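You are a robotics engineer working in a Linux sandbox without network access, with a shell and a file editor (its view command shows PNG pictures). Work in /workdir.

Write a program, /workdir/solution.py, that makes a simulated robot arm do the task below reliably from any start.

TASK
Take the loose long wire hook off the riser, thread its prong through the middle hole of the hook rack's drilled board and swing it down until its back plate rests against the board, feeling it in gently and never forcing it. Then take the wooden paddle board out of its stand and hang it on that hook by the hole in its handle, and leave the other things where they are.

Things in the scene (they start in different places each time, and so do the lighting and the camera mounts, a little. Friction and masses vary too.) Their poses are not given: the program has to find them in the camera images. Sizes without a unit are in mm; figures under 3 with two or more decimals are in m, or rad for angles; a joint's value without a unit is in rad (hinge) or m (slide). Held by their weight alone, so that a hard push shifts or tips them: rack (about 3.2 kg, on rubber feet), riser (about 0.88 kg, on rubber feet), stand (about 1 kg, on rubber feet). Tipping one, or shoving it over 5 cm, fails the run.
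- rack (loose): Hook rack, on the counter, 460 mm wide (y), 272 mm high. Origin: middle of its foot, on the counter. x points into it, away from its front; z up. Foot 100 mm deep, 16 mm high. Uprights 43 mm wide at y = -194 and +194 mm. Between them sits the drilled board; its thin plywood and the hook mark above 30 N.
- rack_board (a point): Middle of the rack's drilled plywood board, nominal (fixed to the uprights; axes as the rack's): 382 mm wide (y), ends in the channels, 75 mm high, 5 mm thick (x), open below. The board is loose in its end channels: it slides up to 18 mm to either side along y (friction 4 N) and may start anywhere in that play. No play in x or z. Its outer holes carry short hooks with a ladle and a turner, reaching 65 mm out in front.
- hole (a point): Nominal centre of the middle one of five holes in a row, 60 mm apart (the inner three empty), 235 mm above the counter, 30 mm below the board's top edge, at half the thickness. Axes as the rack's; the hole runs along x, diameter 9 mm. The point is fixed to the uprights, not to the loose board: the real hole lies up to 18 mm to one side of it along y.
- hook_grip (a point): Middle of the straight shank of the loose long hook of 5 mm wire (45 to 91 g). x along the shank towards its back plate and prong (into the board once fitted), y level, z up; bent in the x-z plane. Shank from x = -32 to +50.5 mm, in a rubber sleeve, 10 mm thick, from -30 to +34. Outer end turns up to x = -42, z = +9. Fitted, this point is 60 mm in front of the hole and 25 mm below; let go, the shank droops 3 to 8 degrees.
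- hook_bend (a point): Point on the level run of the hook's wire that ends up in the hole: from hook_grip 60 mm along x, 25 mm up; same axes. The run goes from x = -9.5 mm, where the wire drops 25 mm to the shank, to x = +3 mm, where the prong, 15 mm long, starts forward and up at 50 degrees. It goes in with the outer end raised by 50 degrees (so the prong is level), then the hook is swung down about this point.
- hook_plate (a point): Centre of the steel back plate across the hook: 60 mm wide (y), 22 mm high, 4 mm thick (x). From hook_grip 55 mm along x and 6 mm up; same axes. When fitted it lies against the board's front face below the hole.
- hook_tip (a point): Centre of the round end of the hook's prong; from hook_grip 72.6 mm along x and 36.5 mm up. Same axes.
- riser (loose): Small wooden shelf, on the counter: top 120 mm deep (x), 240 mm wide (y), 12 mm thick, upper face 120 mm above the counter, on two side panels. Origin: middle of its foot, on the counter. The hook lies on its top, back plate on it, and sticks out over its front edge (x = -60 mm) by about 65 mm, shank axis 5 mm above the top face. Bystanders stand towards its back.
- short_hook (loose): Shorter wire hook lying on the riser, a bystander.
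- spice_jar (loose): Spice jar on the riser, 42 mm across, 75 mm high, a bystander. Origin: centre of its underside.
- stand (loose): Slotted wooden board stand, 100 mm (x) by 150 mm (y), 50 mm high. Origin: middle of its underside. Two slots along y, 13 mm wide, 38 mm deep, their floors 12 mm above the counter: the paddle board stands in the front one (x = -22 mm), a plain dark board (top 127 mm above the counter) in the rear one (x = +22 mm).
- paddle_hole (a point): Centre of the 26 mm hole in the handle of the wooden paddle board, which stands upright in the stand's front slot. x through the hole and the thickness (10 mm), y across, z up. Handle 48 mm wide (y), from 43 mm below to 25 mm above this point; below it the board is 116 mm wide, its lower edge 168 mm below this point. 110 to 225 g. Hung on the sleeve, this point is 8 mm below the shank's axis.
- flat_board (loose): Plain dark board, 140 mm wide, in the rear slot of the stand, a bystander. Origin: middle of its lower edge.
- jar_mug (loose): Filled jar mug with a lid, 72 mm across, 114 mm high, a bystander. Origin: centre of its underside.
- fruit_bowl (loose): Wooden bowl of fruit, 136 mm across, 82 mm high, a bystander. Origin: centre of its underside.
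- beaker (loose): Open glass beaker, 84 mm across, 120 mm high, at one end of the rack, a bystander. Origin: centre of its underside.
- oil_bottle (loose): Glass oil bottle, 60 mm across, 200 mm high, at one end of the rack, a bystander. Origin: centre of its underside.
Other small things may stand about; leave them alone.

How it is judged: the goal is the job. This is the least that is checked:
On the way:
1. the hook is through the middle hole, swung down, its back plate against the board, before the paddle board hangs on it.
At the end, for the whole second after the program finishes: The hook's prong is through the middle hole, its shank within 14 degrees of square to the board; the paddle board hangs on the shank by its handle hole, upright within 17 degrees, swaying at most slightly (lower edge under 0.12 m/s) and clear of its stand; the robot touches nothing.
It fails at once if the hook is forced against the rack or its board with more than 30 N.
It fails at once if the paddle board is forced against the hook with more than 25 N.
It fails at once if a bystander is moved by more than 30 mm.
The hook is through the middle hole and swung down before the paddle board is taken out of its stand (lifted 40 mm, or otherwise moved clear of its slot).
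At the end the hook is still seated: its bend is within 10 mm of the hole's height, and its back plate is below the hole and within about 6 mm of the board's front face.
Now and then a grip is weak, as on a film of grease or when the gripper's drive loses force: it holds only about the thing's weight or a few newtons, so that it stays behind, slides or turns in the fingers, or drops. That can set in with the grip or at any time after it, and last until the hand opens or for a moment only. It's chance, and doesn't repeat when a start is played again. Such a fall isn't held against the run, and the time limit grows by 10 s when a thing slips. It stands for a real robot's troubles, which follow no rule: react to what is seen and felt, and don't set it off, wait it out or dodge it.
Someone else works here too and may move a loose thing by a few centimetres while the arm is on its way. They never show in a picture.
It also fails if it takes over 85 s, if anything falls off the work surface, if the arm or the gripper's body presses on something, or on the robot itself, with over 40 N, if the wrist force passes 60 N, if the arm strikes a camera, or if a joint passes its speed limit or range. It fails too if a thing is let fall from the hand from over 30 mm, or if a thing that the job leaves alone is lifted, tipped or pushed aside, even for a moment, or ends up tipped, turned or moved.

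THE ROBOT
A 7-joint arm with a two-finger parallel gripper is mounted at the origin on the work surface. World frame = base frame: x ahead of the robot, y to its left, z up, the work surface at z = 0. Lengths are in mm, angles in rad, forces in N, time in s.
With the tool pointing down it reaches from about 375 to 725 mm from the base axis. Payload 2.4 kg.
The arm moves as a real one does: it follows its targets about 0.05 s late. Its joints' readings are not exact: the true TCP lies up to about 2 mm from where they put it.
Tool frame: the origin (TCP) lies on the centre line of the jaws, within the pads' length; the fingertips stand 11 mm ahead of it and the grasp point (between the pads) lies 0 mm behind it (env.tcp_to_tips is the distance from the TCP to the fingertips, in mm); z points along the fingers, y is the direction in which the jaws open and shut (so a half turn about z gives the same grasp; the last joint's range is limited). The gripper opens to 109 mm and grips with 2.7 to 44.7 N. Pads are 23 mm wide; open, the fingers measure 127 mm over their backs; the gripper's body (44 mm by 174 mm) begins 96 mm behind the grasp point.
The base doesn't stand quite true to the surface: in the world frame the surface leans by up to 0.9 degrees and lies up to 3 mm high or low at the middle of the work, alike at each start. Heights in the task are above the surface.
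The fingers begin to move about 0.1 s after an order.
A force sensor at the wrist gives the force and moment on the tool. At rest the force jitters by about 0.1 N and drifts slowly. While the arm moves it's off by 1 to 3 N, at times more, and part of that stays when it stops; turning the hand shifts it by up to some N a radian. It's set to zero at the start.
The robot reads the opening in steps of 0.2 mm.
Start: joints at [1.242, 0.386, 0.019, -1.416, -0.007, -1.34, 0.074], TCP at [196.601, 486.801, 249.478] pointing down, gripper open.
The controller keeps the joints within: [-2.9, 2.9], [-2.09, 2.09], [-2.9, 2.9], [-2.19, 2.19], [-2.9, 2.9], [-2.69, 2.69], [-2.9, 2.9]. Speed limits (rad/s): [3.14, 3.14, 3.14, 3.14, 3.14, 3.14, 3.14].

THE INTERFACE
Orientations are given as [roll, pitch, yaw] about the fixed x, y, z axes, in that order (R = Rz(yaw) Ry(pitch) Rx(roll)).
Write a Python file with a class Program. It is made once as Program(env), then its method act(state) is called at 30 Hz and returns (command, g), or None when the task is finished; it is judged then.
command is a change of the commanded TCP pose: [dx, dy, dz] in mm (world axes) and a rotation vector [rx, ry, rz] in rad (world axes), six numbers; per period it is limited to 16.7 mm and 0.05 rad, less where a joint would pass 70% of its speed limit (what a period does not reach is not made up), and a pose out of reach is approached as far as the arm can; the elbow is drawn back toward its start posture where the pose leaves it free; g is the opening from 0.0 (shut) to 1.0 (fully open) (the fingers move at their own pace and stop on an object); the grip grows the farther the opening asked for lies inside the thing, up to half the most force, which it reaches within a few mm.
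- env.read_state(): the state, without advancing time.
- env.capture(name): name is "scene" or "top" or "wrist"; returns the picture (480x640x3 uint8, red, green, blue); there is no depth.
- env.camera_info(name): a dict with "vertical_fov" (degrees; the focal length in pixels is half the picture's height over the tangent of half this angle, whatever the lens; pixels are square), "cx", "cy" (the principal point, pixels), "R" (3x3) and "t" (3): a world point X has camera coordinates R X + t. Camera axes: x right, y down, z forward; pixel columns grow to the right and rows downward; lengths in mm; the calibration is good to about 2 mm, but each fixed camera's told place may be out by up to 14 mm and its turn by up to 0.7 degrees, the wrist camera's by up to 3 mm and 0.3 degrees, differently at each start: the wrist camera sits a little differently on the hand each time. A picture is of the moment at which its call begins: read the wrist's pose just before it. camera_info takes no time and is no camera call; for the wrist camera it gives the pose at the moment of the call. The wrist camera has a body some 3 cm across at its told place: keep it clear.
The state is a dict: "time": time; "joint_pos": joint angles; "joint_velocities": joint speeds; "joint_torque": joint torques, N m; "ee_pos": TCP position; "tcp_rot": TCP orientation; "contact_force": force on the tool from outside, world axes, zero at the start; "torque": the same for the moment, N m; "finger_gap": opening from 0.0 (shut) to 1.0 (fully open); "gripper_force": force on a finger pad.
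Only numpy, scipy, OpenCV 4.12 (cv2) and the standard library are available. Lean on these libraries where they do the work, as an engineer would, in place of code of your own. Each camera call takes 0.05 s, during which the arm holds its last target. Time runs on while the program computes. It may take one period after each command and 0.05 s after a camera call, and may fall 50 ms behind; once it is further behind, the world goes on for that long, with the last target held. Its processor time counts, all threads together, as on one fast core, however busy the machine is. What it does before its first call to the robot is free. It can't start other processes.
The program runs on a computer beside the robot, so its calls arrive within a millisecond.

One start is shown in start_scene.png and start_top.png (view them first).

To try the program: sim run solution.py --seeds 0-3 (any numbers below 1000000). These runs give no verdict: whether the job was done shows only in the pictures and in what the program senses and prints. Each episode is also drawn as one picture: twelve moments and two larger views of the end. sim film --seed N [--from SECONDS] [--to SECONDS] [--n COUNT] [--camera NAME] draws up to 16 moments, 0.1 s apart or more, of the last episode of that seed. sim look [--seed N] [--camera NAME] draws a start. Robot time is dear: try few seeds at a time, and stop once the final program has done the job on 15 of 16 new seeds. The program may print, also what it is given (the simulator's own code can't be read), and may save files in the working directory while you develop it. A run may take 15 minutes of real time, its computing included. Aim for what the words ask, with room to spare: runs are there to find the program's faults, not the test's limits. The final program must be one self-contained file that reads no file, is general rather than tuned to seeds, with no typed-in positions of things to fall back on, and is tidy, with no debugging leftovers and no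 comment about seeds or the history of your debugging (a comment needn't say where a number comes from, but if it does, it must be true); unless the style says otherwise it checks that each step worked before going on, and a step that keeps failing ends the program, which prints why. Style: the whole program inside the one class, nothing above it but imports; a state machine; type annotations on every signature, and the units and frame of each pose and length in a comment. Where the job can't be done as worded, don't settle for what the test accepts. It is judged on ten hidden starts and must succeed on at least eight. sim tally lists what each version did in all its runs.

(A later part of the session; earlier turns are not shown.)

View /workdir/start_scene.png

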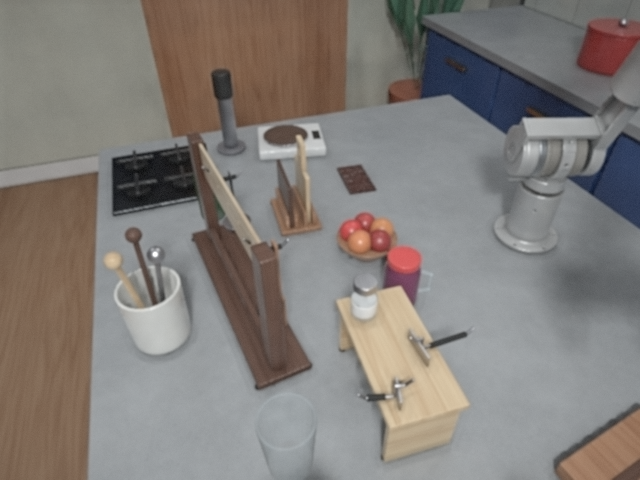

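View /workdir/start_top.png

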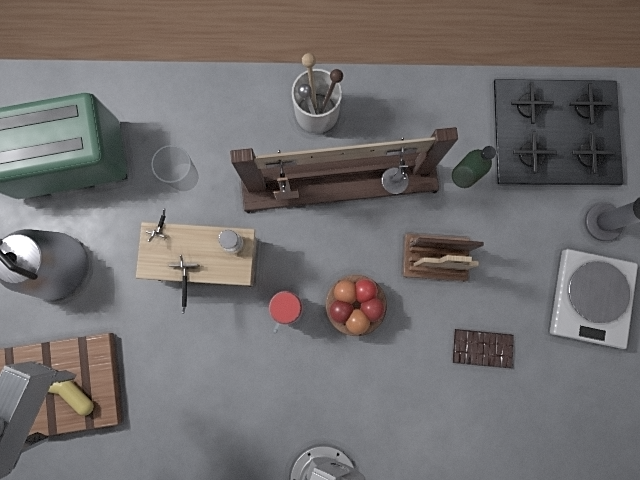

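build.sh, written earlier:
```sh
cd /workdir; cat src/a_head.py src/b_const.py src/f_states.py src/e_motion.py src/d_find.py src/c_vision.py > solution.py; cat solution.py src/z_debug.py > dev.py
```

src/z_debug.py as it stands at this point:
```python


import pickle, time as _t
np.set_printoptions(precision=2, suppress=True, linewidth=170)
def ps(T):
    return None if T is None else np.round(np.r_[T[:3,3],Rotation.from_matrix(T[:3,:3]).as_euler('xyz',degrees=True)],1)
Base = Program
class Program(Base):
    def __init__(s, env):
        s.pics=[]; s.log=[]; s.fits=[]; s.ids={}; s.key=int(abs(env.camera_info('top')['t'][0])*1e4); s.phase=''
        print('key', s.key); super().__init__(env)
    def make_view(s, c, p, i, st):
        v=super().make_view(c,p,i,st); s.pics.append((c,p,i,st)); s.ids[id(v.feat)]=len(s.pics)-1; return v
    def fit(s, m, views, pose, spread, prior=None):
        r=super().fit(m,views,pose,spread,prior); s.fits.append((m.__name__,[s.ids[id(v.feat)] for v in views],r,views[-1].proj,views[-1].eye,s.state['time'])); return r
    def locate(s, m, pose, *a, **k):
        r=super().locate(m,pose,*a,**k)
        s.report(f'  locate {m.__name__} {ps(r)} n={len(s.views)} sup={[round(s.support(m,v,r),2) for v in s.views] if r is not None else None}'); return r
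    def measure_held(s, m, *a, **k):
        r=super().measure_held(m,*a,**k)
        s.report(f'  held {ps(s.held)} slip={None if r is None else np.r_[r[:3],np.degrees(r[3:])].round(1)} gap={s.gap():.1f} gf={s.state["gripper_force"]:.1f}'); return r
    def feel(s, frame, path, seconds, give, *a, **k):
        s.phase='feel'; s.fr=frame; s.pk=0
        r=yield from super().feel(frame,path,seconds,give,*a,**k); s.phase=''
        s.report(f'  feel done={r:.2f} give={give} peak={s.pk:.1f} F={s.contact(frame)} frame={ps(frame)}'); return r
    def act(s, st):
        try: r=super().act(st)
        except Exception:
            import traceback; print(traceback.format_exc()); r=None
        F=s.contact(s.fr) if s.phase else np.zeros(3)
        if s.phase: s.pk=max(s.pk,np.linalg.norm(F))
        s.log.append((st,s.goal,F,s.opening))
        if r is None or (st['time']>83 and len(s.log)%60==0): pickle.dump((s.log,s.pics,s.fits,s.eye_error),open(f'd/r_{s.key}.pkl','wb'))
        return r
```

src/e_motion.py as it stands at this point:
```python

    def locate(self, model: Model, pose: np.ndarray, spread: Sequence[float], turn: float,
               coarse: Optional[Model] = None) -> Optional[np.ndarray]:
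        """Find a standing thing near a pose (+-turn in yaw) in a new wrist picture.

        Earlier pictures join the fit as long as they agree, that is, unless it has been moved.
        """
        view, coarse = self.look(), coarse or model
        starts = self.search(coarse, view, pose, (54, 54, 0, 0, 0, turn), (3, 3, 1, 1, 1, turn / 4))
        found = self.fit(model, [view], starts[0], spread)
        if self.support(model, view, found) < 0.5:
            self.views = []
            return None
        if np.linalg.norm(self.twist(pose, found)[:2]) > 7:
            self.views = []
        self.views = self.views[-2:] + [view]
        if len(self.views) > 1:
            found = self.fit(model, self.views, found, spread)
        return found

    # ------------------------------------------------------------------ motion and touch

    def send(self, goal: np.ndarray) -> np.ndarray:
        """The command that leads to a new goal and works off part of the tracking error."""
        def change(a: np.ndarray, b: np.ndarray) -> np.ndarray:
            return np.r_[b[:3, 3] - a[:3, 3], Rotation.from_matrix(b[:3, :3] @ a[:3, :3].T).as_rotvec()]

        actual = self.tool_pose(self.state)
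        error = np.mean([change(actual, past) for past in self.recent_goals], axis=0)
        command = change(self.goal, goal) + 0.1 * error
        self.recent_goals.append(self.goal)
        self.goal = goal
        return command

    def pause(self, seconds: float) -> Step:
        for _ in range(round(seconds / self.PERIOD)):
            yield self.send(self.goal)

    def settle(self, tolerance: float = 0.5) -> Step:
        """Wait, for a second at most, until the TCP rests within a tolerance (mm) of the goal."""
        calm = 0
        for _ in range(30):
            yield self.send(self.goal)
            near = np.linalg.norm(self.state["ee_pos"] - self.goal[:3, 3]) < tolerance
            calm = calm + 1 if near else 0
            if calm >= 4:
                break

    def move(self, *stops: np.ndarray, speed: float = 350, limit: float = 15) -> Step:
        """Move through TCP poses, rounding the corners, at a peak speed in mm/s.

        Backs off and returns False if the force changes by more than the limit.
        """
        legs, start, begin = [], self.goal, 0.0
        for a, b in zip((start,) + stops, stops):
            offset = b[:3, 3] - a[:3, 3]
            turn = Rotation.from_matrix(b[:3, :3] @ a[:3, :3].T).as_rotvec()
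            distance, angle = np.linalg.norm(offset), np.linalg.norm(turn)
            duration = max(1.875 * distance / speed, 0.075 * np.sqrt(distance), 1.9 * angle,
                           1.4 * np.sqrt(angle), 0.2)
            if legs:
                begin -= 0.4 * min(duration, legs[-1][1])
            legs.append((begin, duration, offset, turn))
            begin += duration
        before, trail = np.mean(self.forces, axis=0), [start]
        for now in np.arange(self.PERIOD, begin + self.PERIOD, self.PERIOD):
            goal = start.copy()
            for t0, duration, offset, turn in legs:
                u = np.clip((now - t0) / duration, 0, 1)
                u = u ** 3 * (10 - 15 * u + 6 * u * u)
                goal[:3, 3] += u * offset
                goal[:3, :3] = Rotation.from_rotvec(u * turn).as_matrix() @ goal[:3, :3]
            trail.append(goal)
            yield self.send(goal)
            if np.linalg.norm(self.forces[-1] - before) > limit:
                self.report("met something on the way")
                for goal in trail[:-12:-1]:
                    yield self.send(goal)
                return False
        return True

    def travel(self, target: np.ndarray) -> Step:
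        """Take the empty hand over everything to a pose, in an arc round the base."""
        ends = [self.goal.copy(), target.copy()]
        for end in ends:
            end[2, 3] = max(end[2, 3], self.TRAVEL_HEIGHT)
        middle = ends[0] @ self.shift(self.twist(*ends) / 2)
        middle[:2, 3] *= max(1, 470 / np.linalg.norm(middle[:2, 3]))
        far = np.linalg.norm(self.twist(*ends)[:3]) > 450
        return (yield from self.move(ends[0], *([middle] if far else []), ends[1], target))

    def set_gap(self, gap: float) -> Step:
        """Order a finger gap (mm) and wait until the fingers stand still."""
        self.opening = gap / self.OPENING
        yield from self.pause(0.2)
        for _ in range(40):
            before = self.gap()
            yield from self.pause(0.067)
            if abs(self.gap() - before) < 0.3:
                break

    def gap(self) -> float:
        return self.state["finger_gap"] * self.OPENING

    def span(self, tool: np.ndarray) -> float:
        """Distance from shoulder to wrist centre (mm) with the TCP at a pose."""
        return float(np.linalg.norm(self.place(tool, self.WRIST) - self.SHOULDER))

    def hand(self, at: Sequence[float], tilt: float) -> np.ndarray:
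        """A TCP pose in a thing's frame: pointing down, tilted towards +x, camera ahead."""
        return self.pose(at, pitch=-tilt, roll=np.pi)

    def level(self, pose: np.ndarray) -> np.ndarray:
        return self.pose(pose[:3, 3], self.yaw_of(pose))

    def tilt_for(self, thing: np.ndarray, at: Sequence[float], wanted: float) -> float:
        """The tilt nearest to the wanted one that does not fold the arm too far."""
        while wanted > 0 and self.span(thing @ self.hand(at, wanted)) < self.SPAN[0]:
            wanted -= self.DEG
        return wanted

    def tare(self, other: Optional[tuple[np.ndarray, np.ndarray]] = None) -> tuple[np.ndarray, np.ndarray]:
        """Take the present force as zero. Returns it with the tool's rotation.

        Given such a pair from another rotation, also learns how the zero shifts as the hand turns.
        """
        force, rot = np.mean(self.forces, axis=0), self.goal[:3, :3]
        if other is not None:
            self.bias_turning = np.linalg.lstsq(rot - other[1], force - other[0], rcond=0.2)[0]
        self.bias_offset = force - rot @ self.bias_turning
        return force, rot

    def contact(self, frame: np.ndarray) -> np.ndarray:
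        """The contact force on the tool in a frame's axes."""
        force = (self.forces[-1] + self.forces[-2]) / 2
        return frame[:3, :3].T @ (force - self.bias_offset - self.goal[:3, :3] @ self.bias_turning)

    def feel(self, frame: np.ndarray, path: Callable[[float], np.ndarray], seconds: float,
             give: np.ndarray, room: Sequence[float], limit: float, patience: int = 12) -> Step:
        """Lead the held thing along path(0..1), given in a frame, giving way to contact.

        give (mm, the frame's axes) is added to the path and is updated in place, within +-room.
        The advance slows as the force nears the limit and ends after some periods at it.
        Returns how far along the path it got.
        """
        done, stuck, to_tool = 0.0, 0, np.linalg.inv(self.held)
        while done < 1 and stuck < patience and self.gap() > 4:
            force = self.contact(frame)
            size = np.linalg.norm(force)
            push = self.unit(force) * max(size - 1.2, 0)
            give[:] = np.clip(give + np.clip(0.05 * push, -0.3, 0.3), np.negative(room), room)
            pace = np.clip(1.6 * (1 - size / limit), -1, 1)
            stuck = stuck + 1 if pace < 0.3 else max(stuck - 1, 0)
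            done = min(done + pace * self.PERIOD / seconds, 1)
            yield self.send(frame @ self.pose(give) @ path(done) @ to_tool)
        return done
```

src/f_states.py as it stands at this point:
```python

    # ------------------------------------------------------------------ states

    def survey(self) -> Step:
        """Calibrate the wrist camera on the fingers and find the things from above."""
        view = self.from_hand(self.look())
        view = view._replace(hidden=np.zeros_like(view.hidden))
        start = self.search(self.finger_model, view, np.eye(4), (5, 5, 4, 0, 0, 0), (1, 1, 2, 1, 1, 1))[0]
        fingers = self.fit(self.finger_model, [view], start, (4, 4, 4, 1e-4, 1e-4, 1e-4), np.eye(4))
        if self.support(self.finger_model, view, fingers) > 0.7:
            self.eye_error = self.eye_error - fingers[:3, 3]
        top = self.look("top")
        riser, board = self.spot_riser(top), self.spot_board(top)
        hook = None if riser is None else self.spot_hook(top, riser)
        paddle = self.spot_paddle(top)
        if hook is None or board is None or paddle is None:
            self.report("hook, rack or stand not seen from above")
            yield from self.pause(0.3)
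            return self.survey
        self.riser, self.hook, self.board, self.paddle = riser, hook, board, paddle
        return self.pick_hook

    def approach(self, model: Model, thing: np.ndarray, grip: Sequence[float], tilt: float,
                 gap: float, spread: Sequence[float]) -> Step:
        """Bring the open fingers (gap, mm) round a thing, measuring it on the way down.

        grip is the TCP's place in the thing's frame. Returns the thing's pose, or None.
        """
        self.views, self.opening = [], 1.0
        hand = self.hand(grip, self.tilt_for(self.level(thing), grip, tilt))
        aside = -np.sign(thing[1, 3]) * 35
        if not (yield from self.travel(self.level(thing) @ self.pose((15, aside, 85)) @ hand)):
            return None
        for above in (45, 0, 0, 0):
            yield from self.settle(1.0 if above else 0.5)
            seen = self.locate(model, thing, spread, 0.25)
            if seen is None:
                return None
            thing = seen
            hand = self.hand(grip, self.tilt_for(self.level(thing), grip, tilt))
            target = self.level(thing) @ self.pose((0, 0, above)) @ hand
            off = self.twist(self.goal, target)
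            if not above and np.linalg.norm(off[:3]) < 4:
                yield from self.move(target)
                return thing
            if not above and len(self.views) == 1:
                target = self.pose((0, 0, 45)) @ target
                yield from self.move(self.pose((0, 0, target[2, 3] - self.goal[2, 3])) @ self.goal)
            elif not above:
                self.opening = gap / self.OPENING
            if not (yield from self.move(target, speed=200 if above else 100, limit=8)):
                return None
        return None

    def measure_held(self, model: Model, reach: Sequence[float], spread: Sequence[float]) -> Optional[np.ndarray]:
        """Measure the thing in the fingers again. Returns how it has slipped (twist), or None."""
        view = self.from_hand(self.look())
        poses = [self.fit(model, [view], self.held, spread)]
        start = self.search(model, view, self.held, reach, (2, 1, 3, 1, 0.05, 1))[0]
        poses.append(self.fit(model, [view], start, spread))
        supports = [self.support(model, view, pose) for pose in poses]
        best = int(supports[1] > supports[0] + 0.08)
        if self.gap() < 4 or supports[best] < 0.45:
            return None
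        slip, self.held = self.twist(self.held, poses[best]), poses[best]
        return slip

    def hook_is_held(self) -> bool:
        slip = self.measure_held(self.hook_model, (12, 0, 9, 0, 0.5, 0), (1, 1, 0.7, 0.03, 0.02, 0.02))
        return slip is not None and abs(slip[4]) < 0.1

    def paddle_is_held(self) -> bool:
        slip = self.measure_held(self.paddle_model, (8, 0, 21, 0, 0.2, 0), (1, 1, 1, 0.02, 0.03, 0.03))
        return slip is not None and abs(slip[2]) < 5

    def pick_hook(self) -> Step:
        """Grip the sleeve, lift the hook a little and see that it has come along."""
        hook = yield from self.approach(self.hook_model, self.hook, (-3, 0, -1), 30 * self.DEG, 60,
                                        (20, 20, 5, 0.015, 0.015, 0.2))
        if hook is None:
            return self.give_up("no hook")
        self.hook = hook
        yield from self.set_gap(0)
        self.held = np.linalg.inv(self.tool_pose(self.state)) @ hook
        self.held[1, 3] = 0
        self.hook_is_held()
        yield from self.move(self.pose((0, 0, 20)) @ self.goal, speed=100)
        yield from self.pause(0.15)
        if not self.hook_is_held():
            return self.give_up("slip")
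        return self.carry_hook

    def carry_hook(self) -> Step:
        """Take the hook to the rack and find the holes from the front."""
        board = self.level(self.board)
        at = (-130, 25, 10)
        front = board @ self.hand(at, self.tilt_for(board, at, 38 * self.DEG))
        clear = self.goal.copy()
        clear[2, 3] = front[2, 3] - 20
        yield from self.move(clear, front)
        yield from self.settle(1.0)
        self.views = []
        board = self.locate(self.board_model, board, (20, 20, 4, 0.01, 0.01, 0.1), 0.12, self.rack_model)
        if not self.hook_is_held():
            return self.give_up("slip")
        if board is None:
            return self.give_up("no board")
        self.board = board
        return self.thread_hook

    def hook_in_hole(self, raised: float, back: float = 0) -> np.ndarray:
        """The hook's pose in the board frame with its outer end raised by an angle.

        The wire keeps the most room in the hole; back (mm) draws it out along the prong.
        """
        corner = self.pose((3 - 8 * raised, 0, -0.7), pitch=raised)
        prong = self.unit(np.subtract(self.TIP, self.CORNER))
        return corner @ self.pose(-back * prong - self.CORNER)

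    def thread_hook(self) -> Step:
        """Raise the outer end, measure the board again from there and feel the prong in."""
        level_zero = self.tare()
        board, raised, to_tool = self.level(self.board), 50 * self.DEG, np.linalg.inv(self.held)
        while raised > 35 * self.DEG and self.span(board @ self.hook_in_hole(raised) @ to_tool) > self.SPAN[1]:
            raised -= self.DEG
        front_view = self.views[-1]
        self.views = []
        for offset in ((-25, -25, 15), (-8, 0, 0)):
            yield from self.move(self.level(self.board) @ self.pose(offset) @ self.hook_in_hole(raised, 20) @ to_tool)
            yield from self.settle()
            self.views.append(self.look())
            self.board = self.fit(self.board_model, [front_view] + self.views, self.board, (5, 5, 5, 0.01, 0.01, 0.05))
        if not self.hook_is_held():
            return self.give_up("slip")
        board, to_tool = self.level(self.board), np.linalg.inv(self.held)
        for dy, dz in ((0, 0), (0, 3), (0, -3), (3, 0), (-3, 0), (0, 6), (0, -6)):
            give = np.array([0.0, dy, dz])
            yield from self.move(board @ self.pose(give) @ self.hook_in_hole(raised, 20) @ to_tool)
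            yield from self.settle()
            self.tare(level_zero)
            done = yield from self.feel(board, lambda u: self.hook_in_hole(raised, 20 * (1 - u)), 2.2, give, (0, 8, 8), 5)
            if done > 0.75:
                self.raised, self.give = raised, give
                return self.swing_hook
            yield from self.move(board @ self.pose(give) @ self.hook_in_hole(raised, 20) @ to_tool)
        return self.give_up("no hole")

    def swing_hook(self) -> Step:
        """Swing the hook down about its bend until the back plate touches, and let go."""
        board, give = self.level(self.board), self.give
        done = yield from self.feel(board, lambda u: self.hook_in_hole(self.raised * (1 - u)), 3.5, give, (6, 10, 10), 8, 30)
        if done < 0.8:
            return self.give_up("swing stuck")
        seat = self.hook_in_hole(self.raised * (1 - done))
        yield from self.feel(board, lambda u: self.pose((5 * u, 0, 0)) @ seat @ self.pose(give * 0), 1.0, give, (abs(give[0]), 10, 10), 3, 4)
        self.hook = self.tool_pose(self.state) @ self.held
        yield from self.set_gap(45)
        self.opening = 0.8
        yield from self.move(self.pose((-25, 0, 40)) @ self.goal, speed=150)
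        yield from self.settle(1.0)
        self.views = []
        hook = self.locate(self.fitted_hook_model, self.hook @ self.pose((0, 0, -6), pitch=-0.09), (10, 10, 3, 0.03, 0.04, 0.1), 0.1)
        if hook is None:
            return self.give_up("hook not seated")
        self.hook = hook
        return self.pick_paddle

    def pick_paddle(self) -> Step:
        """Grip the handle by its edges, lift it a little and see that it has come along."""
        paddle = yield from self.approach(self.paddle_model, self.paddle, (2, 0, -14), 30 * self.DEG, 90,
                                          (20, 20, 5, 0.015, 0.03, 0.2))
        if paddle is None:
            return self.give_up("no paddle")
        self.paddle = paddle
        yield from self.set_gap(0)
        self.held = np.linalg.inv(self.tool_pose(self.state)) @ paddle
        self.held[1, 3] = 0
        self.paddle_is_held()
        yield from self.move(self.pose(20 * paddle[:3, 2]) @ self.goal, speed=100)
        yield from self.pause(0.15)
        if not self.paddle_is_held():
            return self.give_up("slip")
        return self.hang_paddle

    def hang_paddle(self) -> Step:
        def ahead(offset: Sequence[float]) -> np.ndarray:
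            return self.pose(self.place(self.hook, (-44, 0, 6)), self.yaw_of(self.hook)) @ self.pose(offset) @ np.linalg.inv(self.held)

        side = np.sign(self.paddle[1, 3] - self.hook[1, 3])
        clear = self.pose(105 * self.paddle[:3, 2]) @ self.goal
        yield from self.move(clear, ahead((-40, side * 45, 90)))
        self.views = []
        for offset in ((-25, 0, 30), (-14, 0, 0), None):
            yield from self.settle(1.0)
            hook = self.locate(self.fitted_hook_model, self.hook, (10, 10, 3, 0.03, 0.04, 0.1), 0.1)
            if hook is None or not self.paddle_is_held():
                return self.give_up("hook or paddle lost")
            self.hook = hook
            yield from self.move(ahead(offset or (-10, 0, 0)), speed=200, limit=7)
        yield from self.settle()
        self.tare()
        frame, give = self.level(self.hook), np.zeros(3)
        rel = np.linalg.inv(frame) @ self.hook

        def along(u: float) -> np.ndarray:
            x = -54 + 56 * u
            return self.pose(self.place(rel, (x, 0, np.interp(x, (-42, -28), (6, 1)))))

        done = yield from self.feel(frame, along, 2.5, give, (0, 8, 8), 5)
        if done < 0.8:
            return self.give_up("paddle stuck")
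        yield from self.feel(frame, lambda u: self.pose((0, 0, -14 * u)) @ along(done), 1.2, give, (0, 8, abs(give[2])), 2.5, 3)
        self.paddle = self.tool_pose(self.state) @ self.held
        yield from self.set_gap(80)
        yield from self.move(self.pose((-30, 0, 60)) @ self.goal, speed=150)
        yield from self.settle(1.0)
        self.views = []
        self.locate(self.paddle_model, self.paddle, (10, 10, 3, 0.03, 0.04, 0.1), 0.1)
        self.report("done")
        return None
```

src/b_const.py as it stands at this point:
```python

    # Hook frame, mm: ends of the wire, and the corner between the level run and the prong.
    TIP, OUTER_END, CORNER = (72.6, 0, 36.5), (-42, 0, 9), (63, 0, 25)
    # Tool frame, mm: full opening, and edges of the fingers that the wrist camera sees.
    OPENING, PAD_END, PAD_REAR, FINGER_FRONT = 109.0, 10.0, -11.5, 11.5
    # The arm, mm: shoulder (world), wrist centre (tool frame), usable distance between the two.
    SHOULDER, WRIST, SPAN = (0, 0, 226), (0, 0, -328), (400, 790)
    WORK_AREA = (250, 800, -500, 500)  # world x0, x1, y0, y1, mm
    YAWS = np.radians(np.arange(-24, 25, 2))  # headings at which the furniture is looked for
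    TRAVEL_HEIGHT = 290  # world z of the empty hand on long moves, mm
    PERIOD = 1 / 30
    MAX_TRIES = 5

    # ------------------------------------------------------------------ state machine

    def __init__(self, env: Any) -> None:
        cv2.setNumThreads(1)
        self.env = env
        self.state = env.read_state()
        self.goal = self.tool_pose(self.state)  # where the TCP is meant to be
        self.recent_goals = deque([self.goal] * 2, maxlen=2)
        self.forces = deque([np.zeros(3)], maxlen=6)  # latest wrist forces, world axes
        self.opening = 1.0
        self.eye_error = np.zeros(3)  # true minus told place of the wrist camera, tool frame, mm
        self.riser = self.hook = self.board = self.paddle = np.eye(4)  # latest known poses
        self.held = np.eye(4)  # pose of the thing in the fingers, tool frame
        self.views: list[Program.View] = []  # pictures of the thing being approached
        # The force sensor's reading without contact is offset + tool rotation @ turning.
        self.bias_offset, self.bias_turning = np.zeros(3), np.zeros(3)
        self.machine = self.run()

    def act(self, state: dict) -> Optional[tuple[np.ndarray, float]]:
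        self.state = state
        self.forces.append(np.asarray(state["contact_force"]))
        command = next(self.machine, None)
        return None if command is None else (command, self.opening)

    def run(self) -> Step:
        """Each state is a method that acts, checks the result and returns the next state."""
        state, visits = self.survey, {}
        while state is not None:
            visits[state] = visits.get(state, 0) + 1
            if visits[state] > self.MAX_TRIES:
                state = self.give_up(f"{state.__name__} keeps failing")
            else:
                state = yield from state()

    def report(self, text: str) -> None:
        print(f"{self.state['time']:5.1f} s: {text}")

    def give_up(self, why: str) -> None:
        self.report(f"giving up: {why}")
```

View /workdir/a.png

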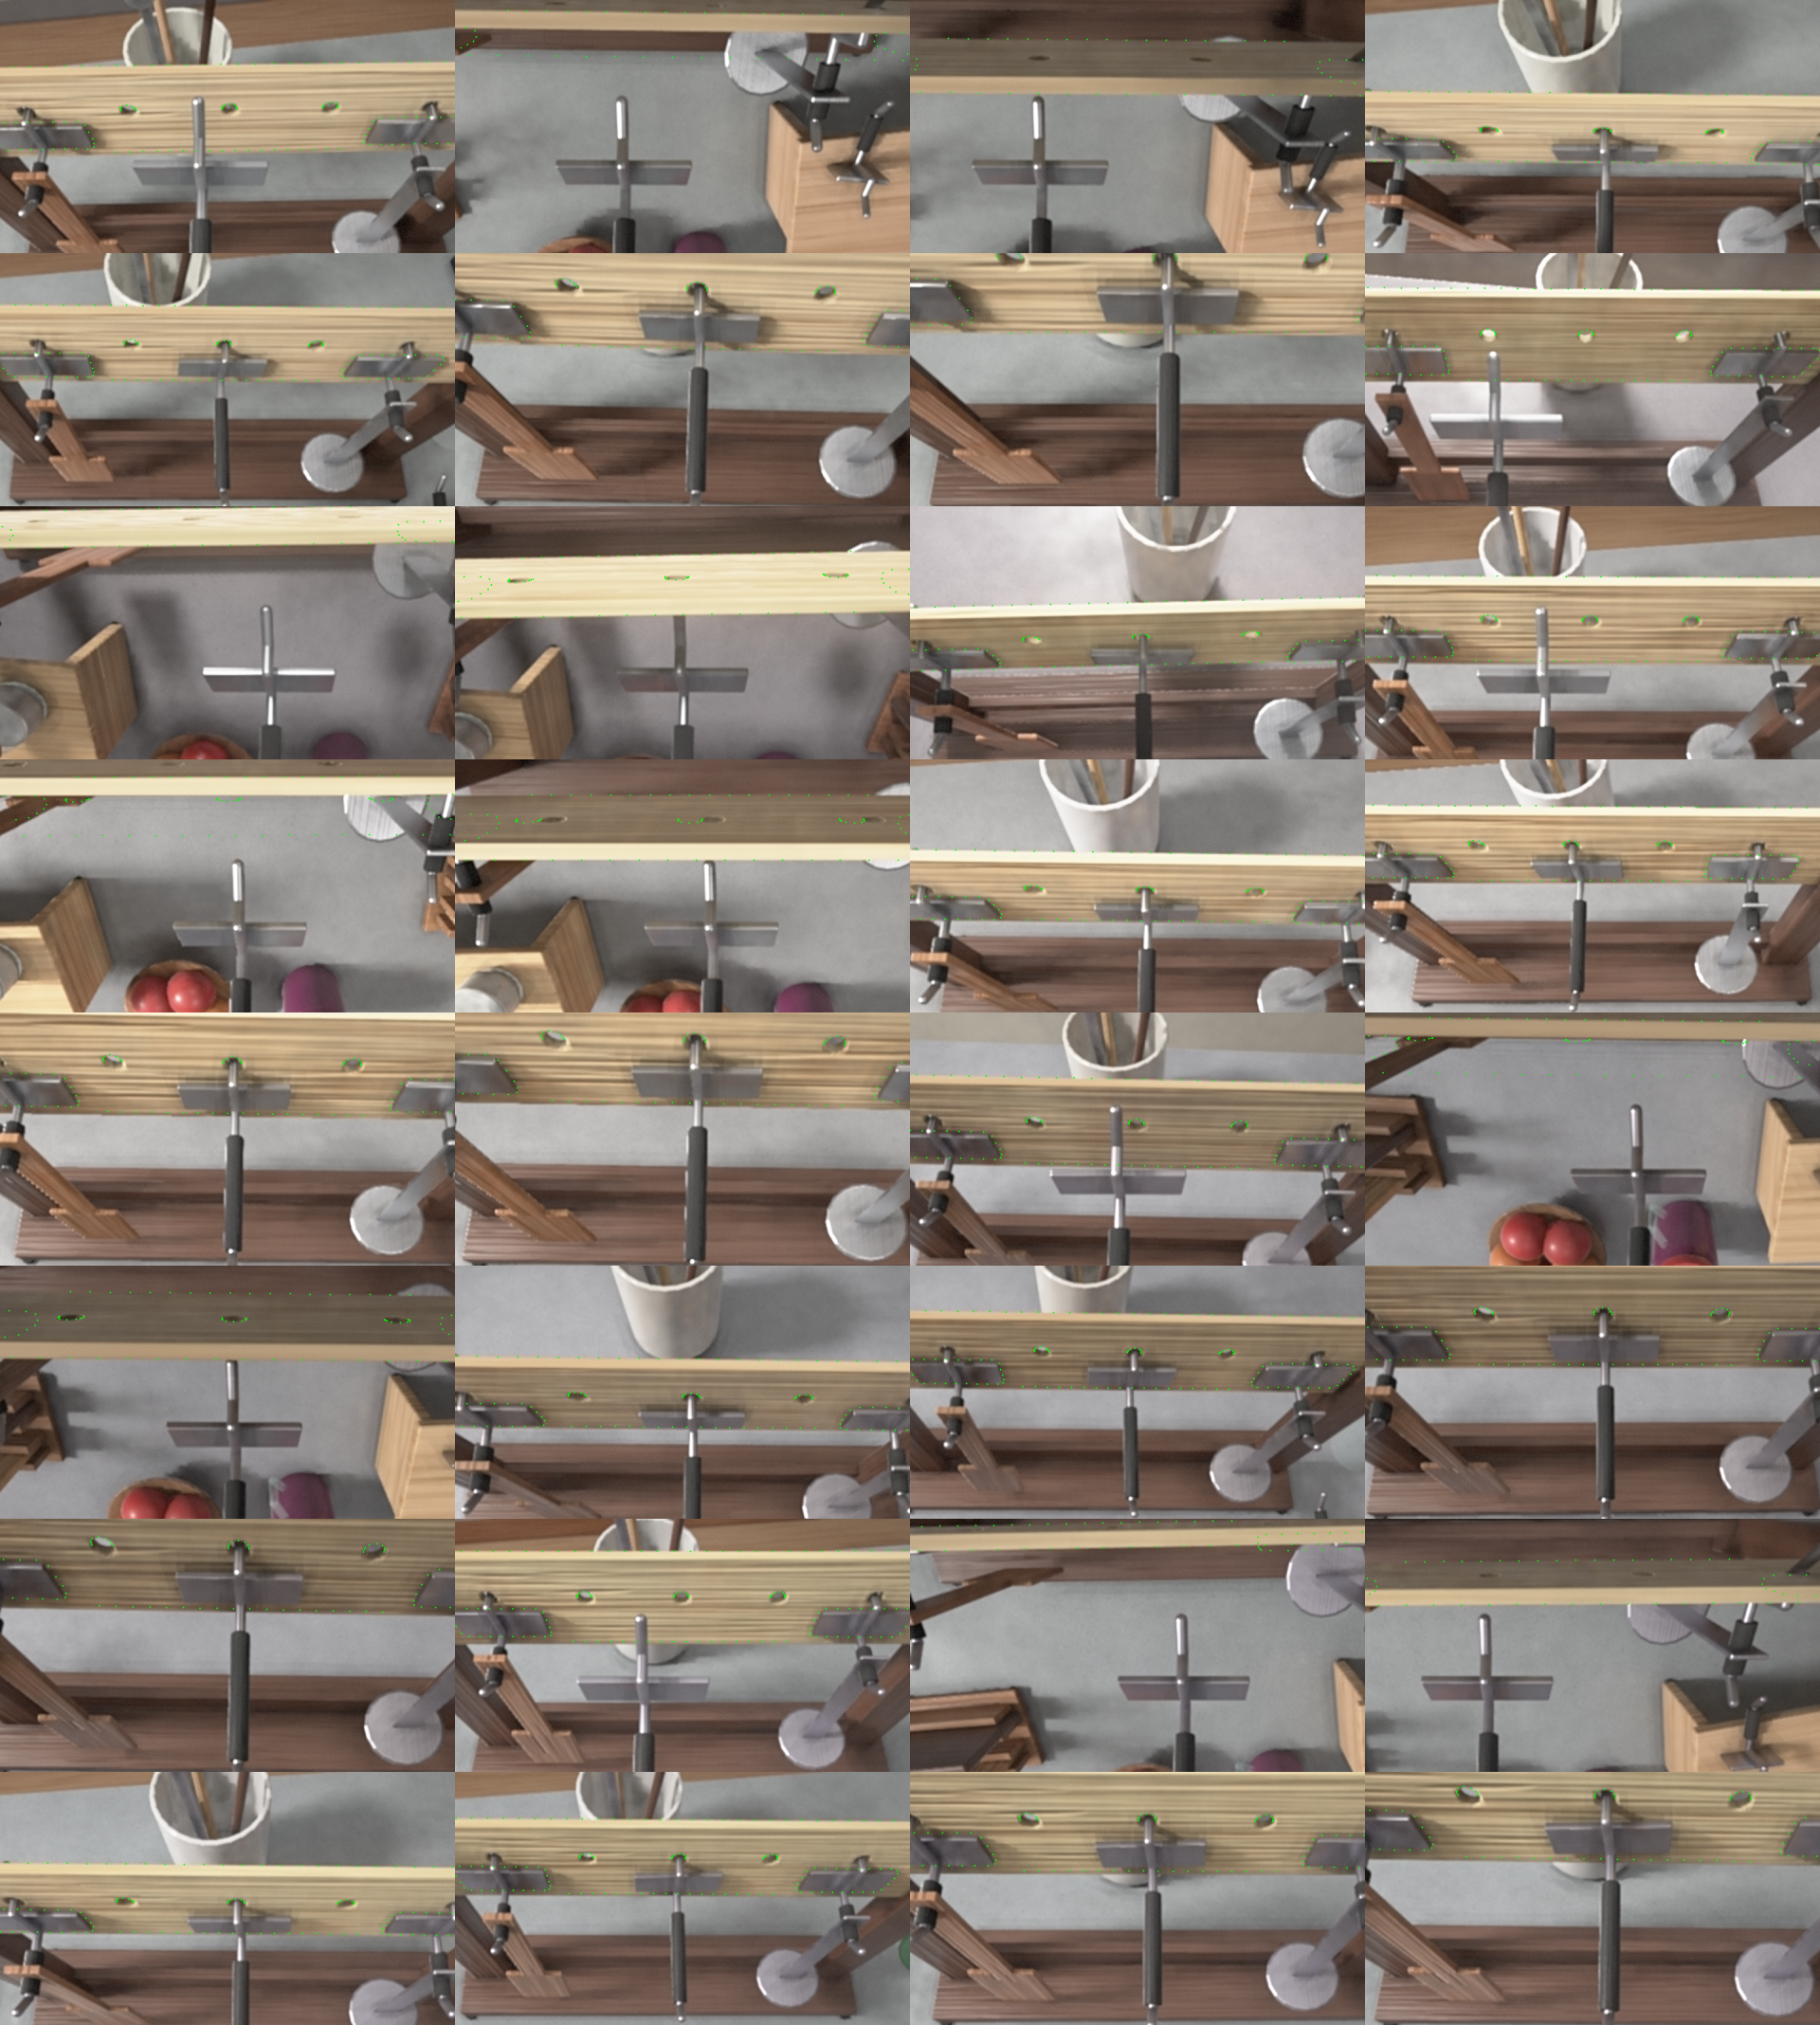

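```bash
cd /workdir; cat > ed.py <<'E'
def between(s,a,b,new):
    i=s.index(a);j=s.index(b,i) if b else len(s);return s[:i]+new+s[j:]
def rep(s,a,b):
    assert s.count(a)==1,(a,s.count(a));return s.replace(a,b)
E
python3 - <<'E'
from ed import *
s=open('src/e_motion.py').read()
s=between(s,"    def locate","    # ------------------------------------------------------------------ motion",'''    def locate(self, model: Model, near: np.ndarray, turn: float, lean: float) -> Optional[np.ndarray]:
        """Find a standing thing near a pose (+-turn in yaw, lean in pitch) in a new wrist picture."""
        spread = (20, 20, 3, 0.01, lean, 0.2)
        found, support = self.find(model, self.look(), self.level(near), (54, 54, 0, 0, 0, turn),
                                   (3, 3, 1, 1, 1, turn / 4), spread)
        return found if support > 0.58 else None

    def locate_fitted_hook(self) -> Optional[np.ndarray]:
        """Find the board anew, then the hook that hangs in its middle hole."""
        view = self.look()
        board, support = self.find(self.rack_model, view, self.level(self.board), (45, 45, 0, 0, 0, 0.09),
                                   (3, 3, 1, 1, 1, 0.03), (20, 20, 0.7, 0.005, 0.01, 0.1))
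        if support < 0.5:
            return None
        self.board, heel = board, (57, 0, -5)  # the back plate's lower edge rests on the board
        hung = self.level(board) @ self.pose((-2.5, 0, -31.7), pitch=-0.11) @ self.pose(np.negative(heel))
        hook = self.fit(self.fitted_hook_model, [view], hung, (0.4, 1.5, 0.4, 0.04, 0.025, 0.03), pivot=heel)
        return hook if self.support(self.fitted_hook_model, view, hook) > 0.5 else None

''')
s=rep(s,'''            calm = calm + 1 if near else 0
            if calm >= 4:''','''            calm = calm + 1 if near else 0
            if calm >= 3:''')
s=rep(s,"0.075 * np.sqrt(distance)","0.09 * np.sqrt(distance)")
open('src/e_motion.py','w').write(s)
s=open('src/f_states.py').read()
s=rep(s,"(1, 1, 2, 1, 1, 1))[0]","(1, 1, 2, 1, 1, 1))[0][0]")
s=between(s,"    def approach","    def hook_in_hole",'''    def approach(self, model: Model, thing: np.ndarray, grip: Sequence[float], lean: float,
                 back: float) -> Step:
        """Bring the open fingers round a thing, measuring it at each stop on the way down.

        grip is the TCP's place in the thing's frame; the first look is from back mm before it.
        Returns the thing's pose, or None.
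        """
        def above(height: float, back: float = 0) -> np.ndarray:
            at = np.add(grip, (-back, 0, height))
            return self.level(thing) @ self.hand(at, self.tilt_for(self.level(thing), at, self.GRIP_TILT))

        self.opening, height = 1.0, 85
        if not (yield from self.travel(above(height, back))):
            return None
        for _ in range(7):
            yield from self.settle(1.5 if height else 0.6)
            seen = self.locate(model, thing, 0.25, lean)
            if seen is None:
                return None
            moved, thing = np.linalg.norm(self.twist(thing, seen)[:2]) > 7, seen
            if not height and not moved:
                yield from self.move(above(0))
                return thing
            if not height:
                yield from self.move(self.pose((0, 0, 50)) @ self.goal)
            height = 0 if height == 50 and not moved else 50
            if not (yield from self.move(above(height), speed=200 if height else 110, limit=7)):
                return None
        return None

    def grip(self, thing: np.ndarray) -> Step:
        """Close the fingers on a thing, which centres it between them."""
        yield from self.set_gap(0)
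        self.held = np.linalg.inv(self.tool_pose(self.state)) @ thing
        self.held[1, 3] = 0
        self.gripped = self.held

    def slip(self, model: Model, reach: Sequence[float]) -> float:
        """Measure the held thing again: how far it has slipped (mm at 60 mm from the grip)."""
        view = self.from_hand(self.look())
        firm = self.fit(model, [view], self.gripped, (0.7, 1, 0.4, 0.03, 0.007, 0.02))
        loose, support = self.find(model, view, self.held, reach, (2, 1, 3, 1, 0.05, 1), (4, 1, 3, 0.03, 0.08, 0.02))
        firm_support = self.support(model, view, firm)
        if self.gap() < 4 or max(support, firm_support) < 0.55:
            return np.inf
        self.held = loose if support > firm_support + 0.15 else firm
        return float(np.linalg.norm(self.twist(self.gripped, self.held) * (1, 0, 1, 0, 60, 0)))

    def hook_is_held(self) -> bool:
        return self.slip(self.hook_model, (12, 0, 6, 0, 0.5, 0)) < 4

    def paddle_is_held(self) -> bool:
        return self.slip(self.paddle_model, (10, 0, 21, 0, 0.2, 0)) < 5

    def pick_hook(self) -> Step:
        """Grip the sleeve, lift the hook a little and see that it has come along."""
        hook = yield from self.approach(self.hook_model, self.hook, (-3, 0, -1), 0.006, -15)
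        if hook is None:
            return self.give_up("no hook")
        self.hook = hook
        yield from self.grip(hook)
        yield from self.move(self.pose((0, 0, 20)) @ self.goal, speed=100)
        yield from self.pause(0.15)
        if not self.hook_is_held():
            return self.give_up("slip")
        return self.carry_hook

    def carry_hook(self) -> Step:
        """Take the hook to the rack and find the holes from the front."""
        board = self.level(self.board)
        at = (-130, 20, 10)
        front = board @ self.hand(at, self.tilt_for(board, at, 38 * self.DEG))
        clear = self.goal.copy()
        clear[2, 3] = front[2, 3] - 20
        yield from self.move(clear, front)
        yield from self.settle(1.0)
        board = self.locate(self.rack_model, board, 0.12, 0.01)
        if not self.hook_is_held():
            return self.give_up("slip")
        if board is None:
            return self.give_up("no board")
        self.board = board
        return self.thread_hook

''')
s=between(s,"        front_view = self.views[-1]","        board, to_tool = self.level(self.board), np.linalg.inv(self.held)\n        for dy",'''        yield from self.move(board @ self.pose((-14, 0, 0)) @ self.hook_in_hole(raised, 20) @ to_tool)
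        yield from self.settle(1.0)
        self.board = self.fit(self.board_model, [self.look()], board, (2, 0.3, 0.5, 0.003, 0.005, 0.01))
        if not self.hook_is_held():
            return self.give_up("slip")
''')
s=between(s,"        self.opening = 0.8\n","        if hook is None:",'''        self.opening = 1.0
        yield from self.move(self.level(self.board) @ self.hand((-105, 0, 25), self.GRIP_TILT), speed=200)
        yield from self.settle(1.5)
        hook = self.locate_fitted_hook()
''')
s=between(s,"        paddle = yield from self.approach","        yield from self.move(self.pose(20 *",'''        paddle = yield from self.approach(self.paddle_model, self.paddle, (2, 0, -14), 0.03, 45)
        if paddle is None:
            return self.give_up("no paddle")
        self.paddle = paddle
        yield from self.grip(paddle)
''')
s=between(s,"        side = np.sign(self.paddle","        yield from self.settle()\n        self.tare()\n        frame",'''        clear = self.pose(105 * self.paddle[:3, 2]) @ self.goal
        yield from self.move(clear, ahead((-45, 0, 95)))
        for offset in ((-20, 0, 25), (-10, 0, 0)):
            yield from self.settle(1.5)
            hook = self.locate_fitted_hook()
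            if not self.paddle_is_held() or hook is None:
                return self.give_up("hook or paddle lost")
            self.hook = hook
            yield from self.move(ahead(offset), speed=200, limit=7)
''')
s=between(s,"        self.views = []\n        self.locate(self.paddle_model","        self.report(\"done\")","        self.locate(self.paddle_model, self.paddle, 0.1, 0.05)\n")
open('src/f_states.py','w').write(s)
s=open('src/b_const.py').read()
s=rep(s,"    PERIOD = 1 / 30\n","    GRIP_TILT = 30 * DEG  # of the hand from straight down, towards the rack\n    PERIOD = 1 / 30\n")
s=rep(s,"        self.views: list[Program.View] = []  # pictures of the thing being approached\n","        self.gripped = np.eye(4)  # the same when the fingers closed\n")
open('src/b_const.py','w').write(s)
s=open('src/z_debug.py').read()
s=between(s,"    def fit(","    def feel",'''    def note(s,m,v,r): s.fits.append((m.__name__,[s.ids[id(v.feat)]],r,v.proj,v.eye,s.state['time'],v.tool))
    def fit(s, m, views, *a, **k):
        r=super().fit(m,views,*a,**k); s.note(m,views[-1],r); s.lv=views[-1]; return r
    def find(s, m, v, *a, **k):
        r=super().find(m,v,*a,**k); s.note(m,v,r[0]); s.sup=r[1]; return r
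    def locate(s, m, pose, *a, **k):
        r=super().locate(m,pose,*a,**k)
        s.report(f'  {m.__name__} {ps(r)} sup={s.sup:.2f}'); return r
    def locate_fitted_hook(s):
        r=super().locate_fitted_hook()
        s.report(f'  fitted {ps(r)} sup={s.support(s.fitted_hook_model,s.lv,s.fits[-1][2]):.2f} board {ps(s.board)} {s.sup:.2f}'); return r
    def slip(s, m, *a, **k):
        r=super().slip(m,*a,**k); s.note(m,s.lv,s.held)
        s.report(f'  held {ps(s.held)} slip={r:.1f} sup={s.support(m,s.lv,s.held):.2f}/{s.sup:.2f} gap={s.gap():.1f} gf={s.state["gripper_force"]:.1f}'); return r
''')
s=s.replace("frame={ps(frame)}","frame={ps(frame)[[0,1,2,5]]}")
open('src/z_debug.py','w').write(s)
s=open('show.py').read().replace("eye=f[4])","eye=f[4],tool=f[6])");open('show.py','w').write(s)
E
sh build.sh; sim run dev.py --seeds 5-10
```

```text
seed 5: ran (39.58 s, 0.68 s of it while the program computed)
  peaks (forces smoothed over 0.04 s; joint_speed as a share of its limit): {'wrist_N': 5.83, 'joint_speed': 0.54}
  printed:
    key 113089
      5.6 s:   hook_model [ 409.2 -237.5  123.9    0.1    0.1   -8.3] sup=0.93
      6.3 s:   hook_model [ 409.3 -237.8  123.8    0.1    0.    -8.4] sup=0.88
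      7.3 s:   hook_model [ 409.  -238.   123.8    0.     0.2   -8.4] sup=0.87
      9.2 s:   held [  3.4  -0.    0.2 180.  -23.9   0.2] slip=0.4 sup=0.99/0.99 gap=9.4 gf=22.3
     11.9 s:   rack_model [673.6   9.4 231.5   0.2   0.8  -3.5] sup=0.78
     11.9 s:   held [  3.4   0.3   0.1 179.4 -23.7   0.2] slip=0.6 sup=0.84/0.84 gap=9.4 gf=22.3
     14.4 s:   held [  3.5   0.2   0.2 179.5 -23.6   0.4] slip=0.7 sup=0.82/0.79 gap=9.4 gf=22.3
     17.3 s:   feel done=1.00 give=[ 0.   -0.03  0.13] peak=1.6 F=[-0.11 -0.01  1.14] frame=[672.5   9.5 231.5  -3.3]
     20.8 s:   feel done=1.00 give=[ 0.06 -0.06  0.86] peak=3.7 F=[-0.08 -0.28 -0.37] frame=[672.5   9.5 231.5  -3.3]
     21.5 s:   feel done=0.47 give=[-0.06  0.01  0.96] peak=4.5 F=[-4.92  0.36  0.58] frame=[672.5   9.5 231.5  -3.3]
     22.9 s:   fitted [613.9  12.5 195.5  -1.   -9.4  -3.4] sup=0.80 board [674.    9.8 231.8   0.1   0.6  -3.6] 0.72
     25.4 s:   paddle_model [477.3 271.1 180.8   0.2   0.7  -1.5] sup=0.99
     26.2 s:   paddle_model [477.9 271.5 178.6   0.2   0.7  -1.4] sup=0.89
     27.3 s:   paddle_model [478.1 270.8 179.4  -0.    0.7  -1.6] sup=0.91
     28.8 s:   held [   4.9   -0.2  -12.8 -179.   -30.8   -0.3] slip=0.3 sup=0.96/0.97 gap=47.9 gf=22.3
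     31.3 s:   fitted [614.1  12.  197.4  -1.5  -6.9  -3.1] sup=0.81 board [673.9   9.7 231.8   0.1   0.4  -3.6] 0.78
     31.3 s:   held [   4.8   -0.3  -12.8 -178.8  -30.8   -0.2] slip=0.4 sup=0.96/0.96 gap=47.9 gf=22.3
     32.3 s:   fitted [614.5  11.7 195.9  -1.7  -8.5  -3.4] sup=0.88 board [674.1   9.4 232.1   0.    1.1  -3.8] 0.59
     32.3 s:   held [   4.8   -0.3  -12.9 -178.7  -30.8   -0.1] slip=0.3 sup=0.96/0.96 gap=47.9 gf=22.3
     36.0 s:   feel done=1.00 give=[0. 0. 0.] peak=0.6 F=[ 0.31  0.11 -0.09] frame=[614.5  11.7 195.9  -3.7]
     36.7 s:   feel done=0.46 give=[ 0.   -0.03  0.  ] peak=2.8 F=[-0.23 -0.16  2.98] frame=[614.5  11.7 195.9  -3.7]
     38.2 s:   paddle_model [616.   11.7 192.8  -0.   -0.9  -3.6] sup=1.00
     38.2 s: done
seed 6: ran (39.59 s, 0.72 s of it while the program computed)
  peaks (forces smoothed over 0.04 s; joint_speed as a share of its limit): {'wrist_N': 5.06, 'joint_speed': 0.48}
  printed:
    key 142427
      4.1 s:   hook_model [395.8 276.4 120.4   0.1  -0.2  -1.3] sup=0.96
      5.0 s:   hook_model [396.2 276.  119.8  -0.1  -0.4  -1.3] sup=0.95
      6.0 s:   hook_model [396.4 275.6 121.    0.5  -0.4  -1.2] sup=0.89
      7.7 s:   held [   2.6   -0.1    1.1 -178.9  -29.4    0.1] slip=0.3 sup=0.92/0.94 gap=9.4 gf=22.3
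     10.6 s:   rack_model [665.9   6.5 231.1   0.1   0.3  -2. ] sup=0.79
     10.6 s:   held [   2.5   -0.     1.1 -179.2  -29.6    0. ] slip=0.3 sup=0.85/0.84 gap=9.4 gf=22.3
     13.3 s:   held [   3.1    0.1    0.9 -179.4  -29.4   -0.1] slip=0.5 sup=0.89/0.91 gap=9.4 gf=22.3
     16.2 s:   feel done=1.00 give=[ 0.   -0.1   0.48] peak=1.7 F=[-0.35 -0.44  1.07] frame=[664.1   6.6 231.2  -1.9]
     19.7 s:   feel done=1.00 give=[-0.   -0.2   1.04] peak=3.3 F=[-0.06  0.31  0.28] frame=[664.1   6.6 231.2  -1.9]
     20.5 s:   feel done=0.53 give=[-0.   -0.17  1.15] peak=4.3 F=[-4.32  0.44  1.06] frame=[664.1   6.6 231.2  -1.9]
     21.9 s:   fitted [606.4   8.2 194.6  -0.3  -9.3  -2.1] sup=0.92 board [665.7   6.9 231.1   0.2   0.6  -1.9] 0.76
     24.7 s:   paddle_model [ 469.3 -265.3  179.6    0.5    1.1   -8.2] sup=0.96
     25.6 s:   paddle_model [ 469.4 -265.3  178.2    0.4    1.3   -8.5] sup=0.89
     26.7 s:   paddle_model [ 469.  -266.2  179.8    0.1    1.    -8.8] sup=0.75
     28.1 s:   held [   4.9   -0.3  -12.5 -178.6  -31.6   -0.4] slip=0.7 sup=0.95/0.96 gap=47.9 gf=22.3
     30.8 s:   fitted [605.8   8.  199.8  -1.8  -4.4  -2.1] sup=0.80 board [665.6   6.6 231.3   0.1   0.5  -1.9] 0.79
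     30.8 s:   held [   4.8   -0.2  -12.3 -178.9  -31.3    0.1] slip=0.6 sup=0.95/0.95 gap=47.9 gf=22.3
     31.8 s:   fitted [606.    7.4 198.7  -0.4  -6.1  -1.8] sup=0.82 board [665.9   6.  232.2   0.2   0.8  -1.7] 0.74
     31.8 s:   held [   4.8   -0.2  -12.4 -178.8  -31.5   -0.3] slip=0.6 sup=0.96/0.95 gap=47.9 gf=22.3
     35.6 s:   feel done=1.00 give=[0. 0. 0.] peak=0.6 F=[ 0.17 -0.17 -0.12] frame=[606.    7.4 198.7  -1.9]
     36.6 s:   feel done=0.73 give=[0.   0.05 0.  ] peak=2.7 F=[-0.27  0.7   2.83] frame=[606.    7.4 198.7  -1.9]
     38.2 s:   paddle_model [608.    7.3 190.7  -0.3  -1.2  -1.9] sup=0.99
     38.2 s: done
seed 7: ran (9.25 s, 0.58 s of it while the program computed)
  peaks (forces smoothed over 0.04 s; joint_speed as a share of its limit): {'wrist_N': 0.96, 'joint_speed': 0.25}
  printed:
    key 67224
      3.8 s:   hook_model [404.  260.7 122.7  -0.1   0.1   8.7] sup=0.88
      4.5 s:   hook_model [404.3 260.6 122.5  -0.2   0.1   8.6] sup=0.95
      6.1 s:   hook_model [404.6 260.5 122.8  -0.1  -0.1   8.6] sup=0.93
      7.9 s:   held [ -0.7  -0.2  10.1 179.7 -37.2   0.1] slip=15.8 sup=0.94/0.94 gap=9.9 gf=1.5
      7.9 s: giving up: slip
seed 8: ran (13.36 s, 0.66 s of it while the program computed)
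  peaks (forces smoothed over 0.04 s; joint_speed as a share of its limit): {'wrist_N': 1.62, 'joint_speed': 0.45}
  printed:
    key 274148
      5.4 s:   hook_model [ 406.1 -260.3  122.    -0.1   -0.    -6.2] sup=0.95
      6.2 s:   hook_model [ 406.1 -260.9  122.7   -0.1   -0.3   -6.1] sup=0.96
      7.2 s:   hook_model [ 405.9 -261.1  123.3    0.3   -0.5   -6.1] sup=0.96
      9.0 s:   held [  2.    0.1   0.9 179.8 -27.    0.7] slip=1.0 sup=0.81/0.91 gap=9.6 gf=8.3
     11.9 s:   rack_model [656.6  53.  232.6  -0.1  -0.5   3.3] sup=0.90
     11.9 s:   held [  -0.3    0.2    6.8 -179.2  -48.5   -0. ] slip=24.0 sup=0.88/0.88 gap=9.4 gf=22.3
     11.9 s: giving up: slip
seed 9: ran (12.6 s, 0.73 s of it while the program computed)
  peaks (forces smoothed over 0.04 s; joint_speed as a share of its limit): {'wrist_N': 1.26, 'joint_speed': 0.64}
  printed:
    key 261878
      4.3 s:   hook_model [408.5 297.7 120.8  -0.3   0.   -5.9] sup=0.88
      5.1 s:   hook_model [408.6 297.1 122.2  -0.3   0.1  -5.9] sup=0.89
      6.2 s:   hook_model [408.7 296.8 122.3  -0.4   0.   -5.9] sup=0.92
      8.0 s:   held [   3.7    0.1    0.6 -179.7  -29.6   -0.1] slip=0.5 sup=0.95/0.98 gap=9.4 gf=22.3
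     11.1 s:   rack_model [677.1  -7.9 232.   -0.    0.7   3.3] sup=0.74
     11.1 s:   held [  1.4   0.    2.8 179.1 -34.8   0.4] slip=5.9 sup=0.87/0.87 gap=9.4 gf=22.4
     11.1 s: giving up: slip
seed 10: ran (41.23 s, 0.67 s of it while the program computed)
  peaks (forces smoothed over 0.04 s; joint_speed as a share of its limit): {'wrist_N': 5.75, 'joint_speed': 0.67}
  printed:
    key 141213
      5.4 s:   hook_model [ 400.  -237.2  123.     0.1    0.     1.9] sup=0.92
      6.2 s:   hook_model [ 400.3 -237.4  122.6    0.1   -0.1    1.8] sup=0.93
      7.2 s:   hook_model [ 399.7 -237.9  123.7   -0.1   -0.2    1.6] sup=0.96
      9.0 s:   held [  2.5  -0.3   1.1 179.4 -24.7   0.5] slip=0.4 sup=0.92/0.94 gap=9.4 gf=22.3
     11.7 s:   rack_model [680.5 -21.2 231.1  -0.1   0.2  -5.4] sup=0.87
     11.7 s:   held [  2.5  -0.1   1.2 179.2 -24.5   0.4] slip=0.6 sup=0.79/0.81 gap=9.4 gf=22.3
     14.1 s:   held [   3.     0.1    1.  -179.5  -24.5   -0.2] slip=0.5 sup=0.97/0.94 gap=9.4 gf=22.3
     17.9 s:   feel done=1.00 give=[ 0.   -0.06  0.48] peak=6.1 F=[-0.44 -0.81  0.98] frame=[678.3 -21.  231.1  -5. ]
     21.4 s:   feel done=1.00 give=[ 0.08 -0.33  1.12] peak=3.2 F=[-0.23 -0.08 -0.28] frame=[678.3 -21.  231.1  -5. ]
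     22.1 s:   feel done=0.51 give=[-0.08 -0.32  1.2 ] peak=4.2 F=[-4.29  0.11  0.81] frame=[678.3 -21.  231.1  -5. ]
     23.6 s:   fitted [620.3 -17.5 195.6  -2.3  -8.6  -5.1] sup=0.89 board [680.4 -20.8 231.2   0.    0.2  -5.2] 0.76
     26.1 s:   paddle_model [476.7 276.6 178.6   0.3   0.8   1.2] sup=1.00
     27.1 s:   paddle_model [477.  276.8 177.    0.4   1.    1.3] sup=0.85
     28.4 s:   paddle_model [477.2 276.2 177.8   0.1   1.1   1.4] sup=0.95
     29.9 s:   held [   5.2   -0.2  -13.2 -179.2  -31.1    0. ] slip=0.1 sup=0.94/0.96 gap=47.9 gf=22.3
     32.7 s:   fitted [620.4 -17.3 200.4  -2.4  -4.1  -5. ] sup=0.73 board [680.2 -20.8 231.3  -0.    0.1  -5.2] 0.83
     32.7 s:   held [   5.1   -0.3  -13.4 -178.9  -31.4    0.1] slip=0.4 sup=0.96/0.95 gap=47.9 gf=22.3
     33.7 s:   fitted [620.8 -18.3 196.4  -3.1  -7.3  -4.8] sup=0.88 board [680.4 -21.5 231.4   0.3   0.2  -5. ] 0.74
     33.7 s:   held [   5.2   -0.3  -13.4 -179.   -31.3    0.1] slip=0.4 sup=0.95/0.93 gap=47.9 gf=22.3
     37.5 s:   feel done=1.00 give=[0. 0. 0.] peak=0.8 F=[ 0.32 -0.03  0.12] frame=[620.8 -18.3 196.4  -5.2]
     38.3 s:   feel done=0.56 give=[ 0.   -0.03  0.  ] peak=2.6 F=[-1.09 -0.17  2.62] frame=[620.8 -18.3 196.4  -5.2]
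     39.8 s:   paddle_model [622.4 -18.2 191.2  -0.1  -1.2  -5.4] sup=1.00
     39.8 s: done
seed 5 drawn, picture: /workdir/pics/film_23_5.png
seed 6 drawn, picture: /workdir/pics/film_23_6.png
seed 7 drawn, picture: /workdir/pics/film_23_7.png
seed 8 drawn, picture: /workdir/pics/film_23_8.png
seed 9 drawn, picture: /workdir/pics/film_23_9.png
seed 10 drawn, picture: /workdir/pics/film_23_10.png
6 run
```

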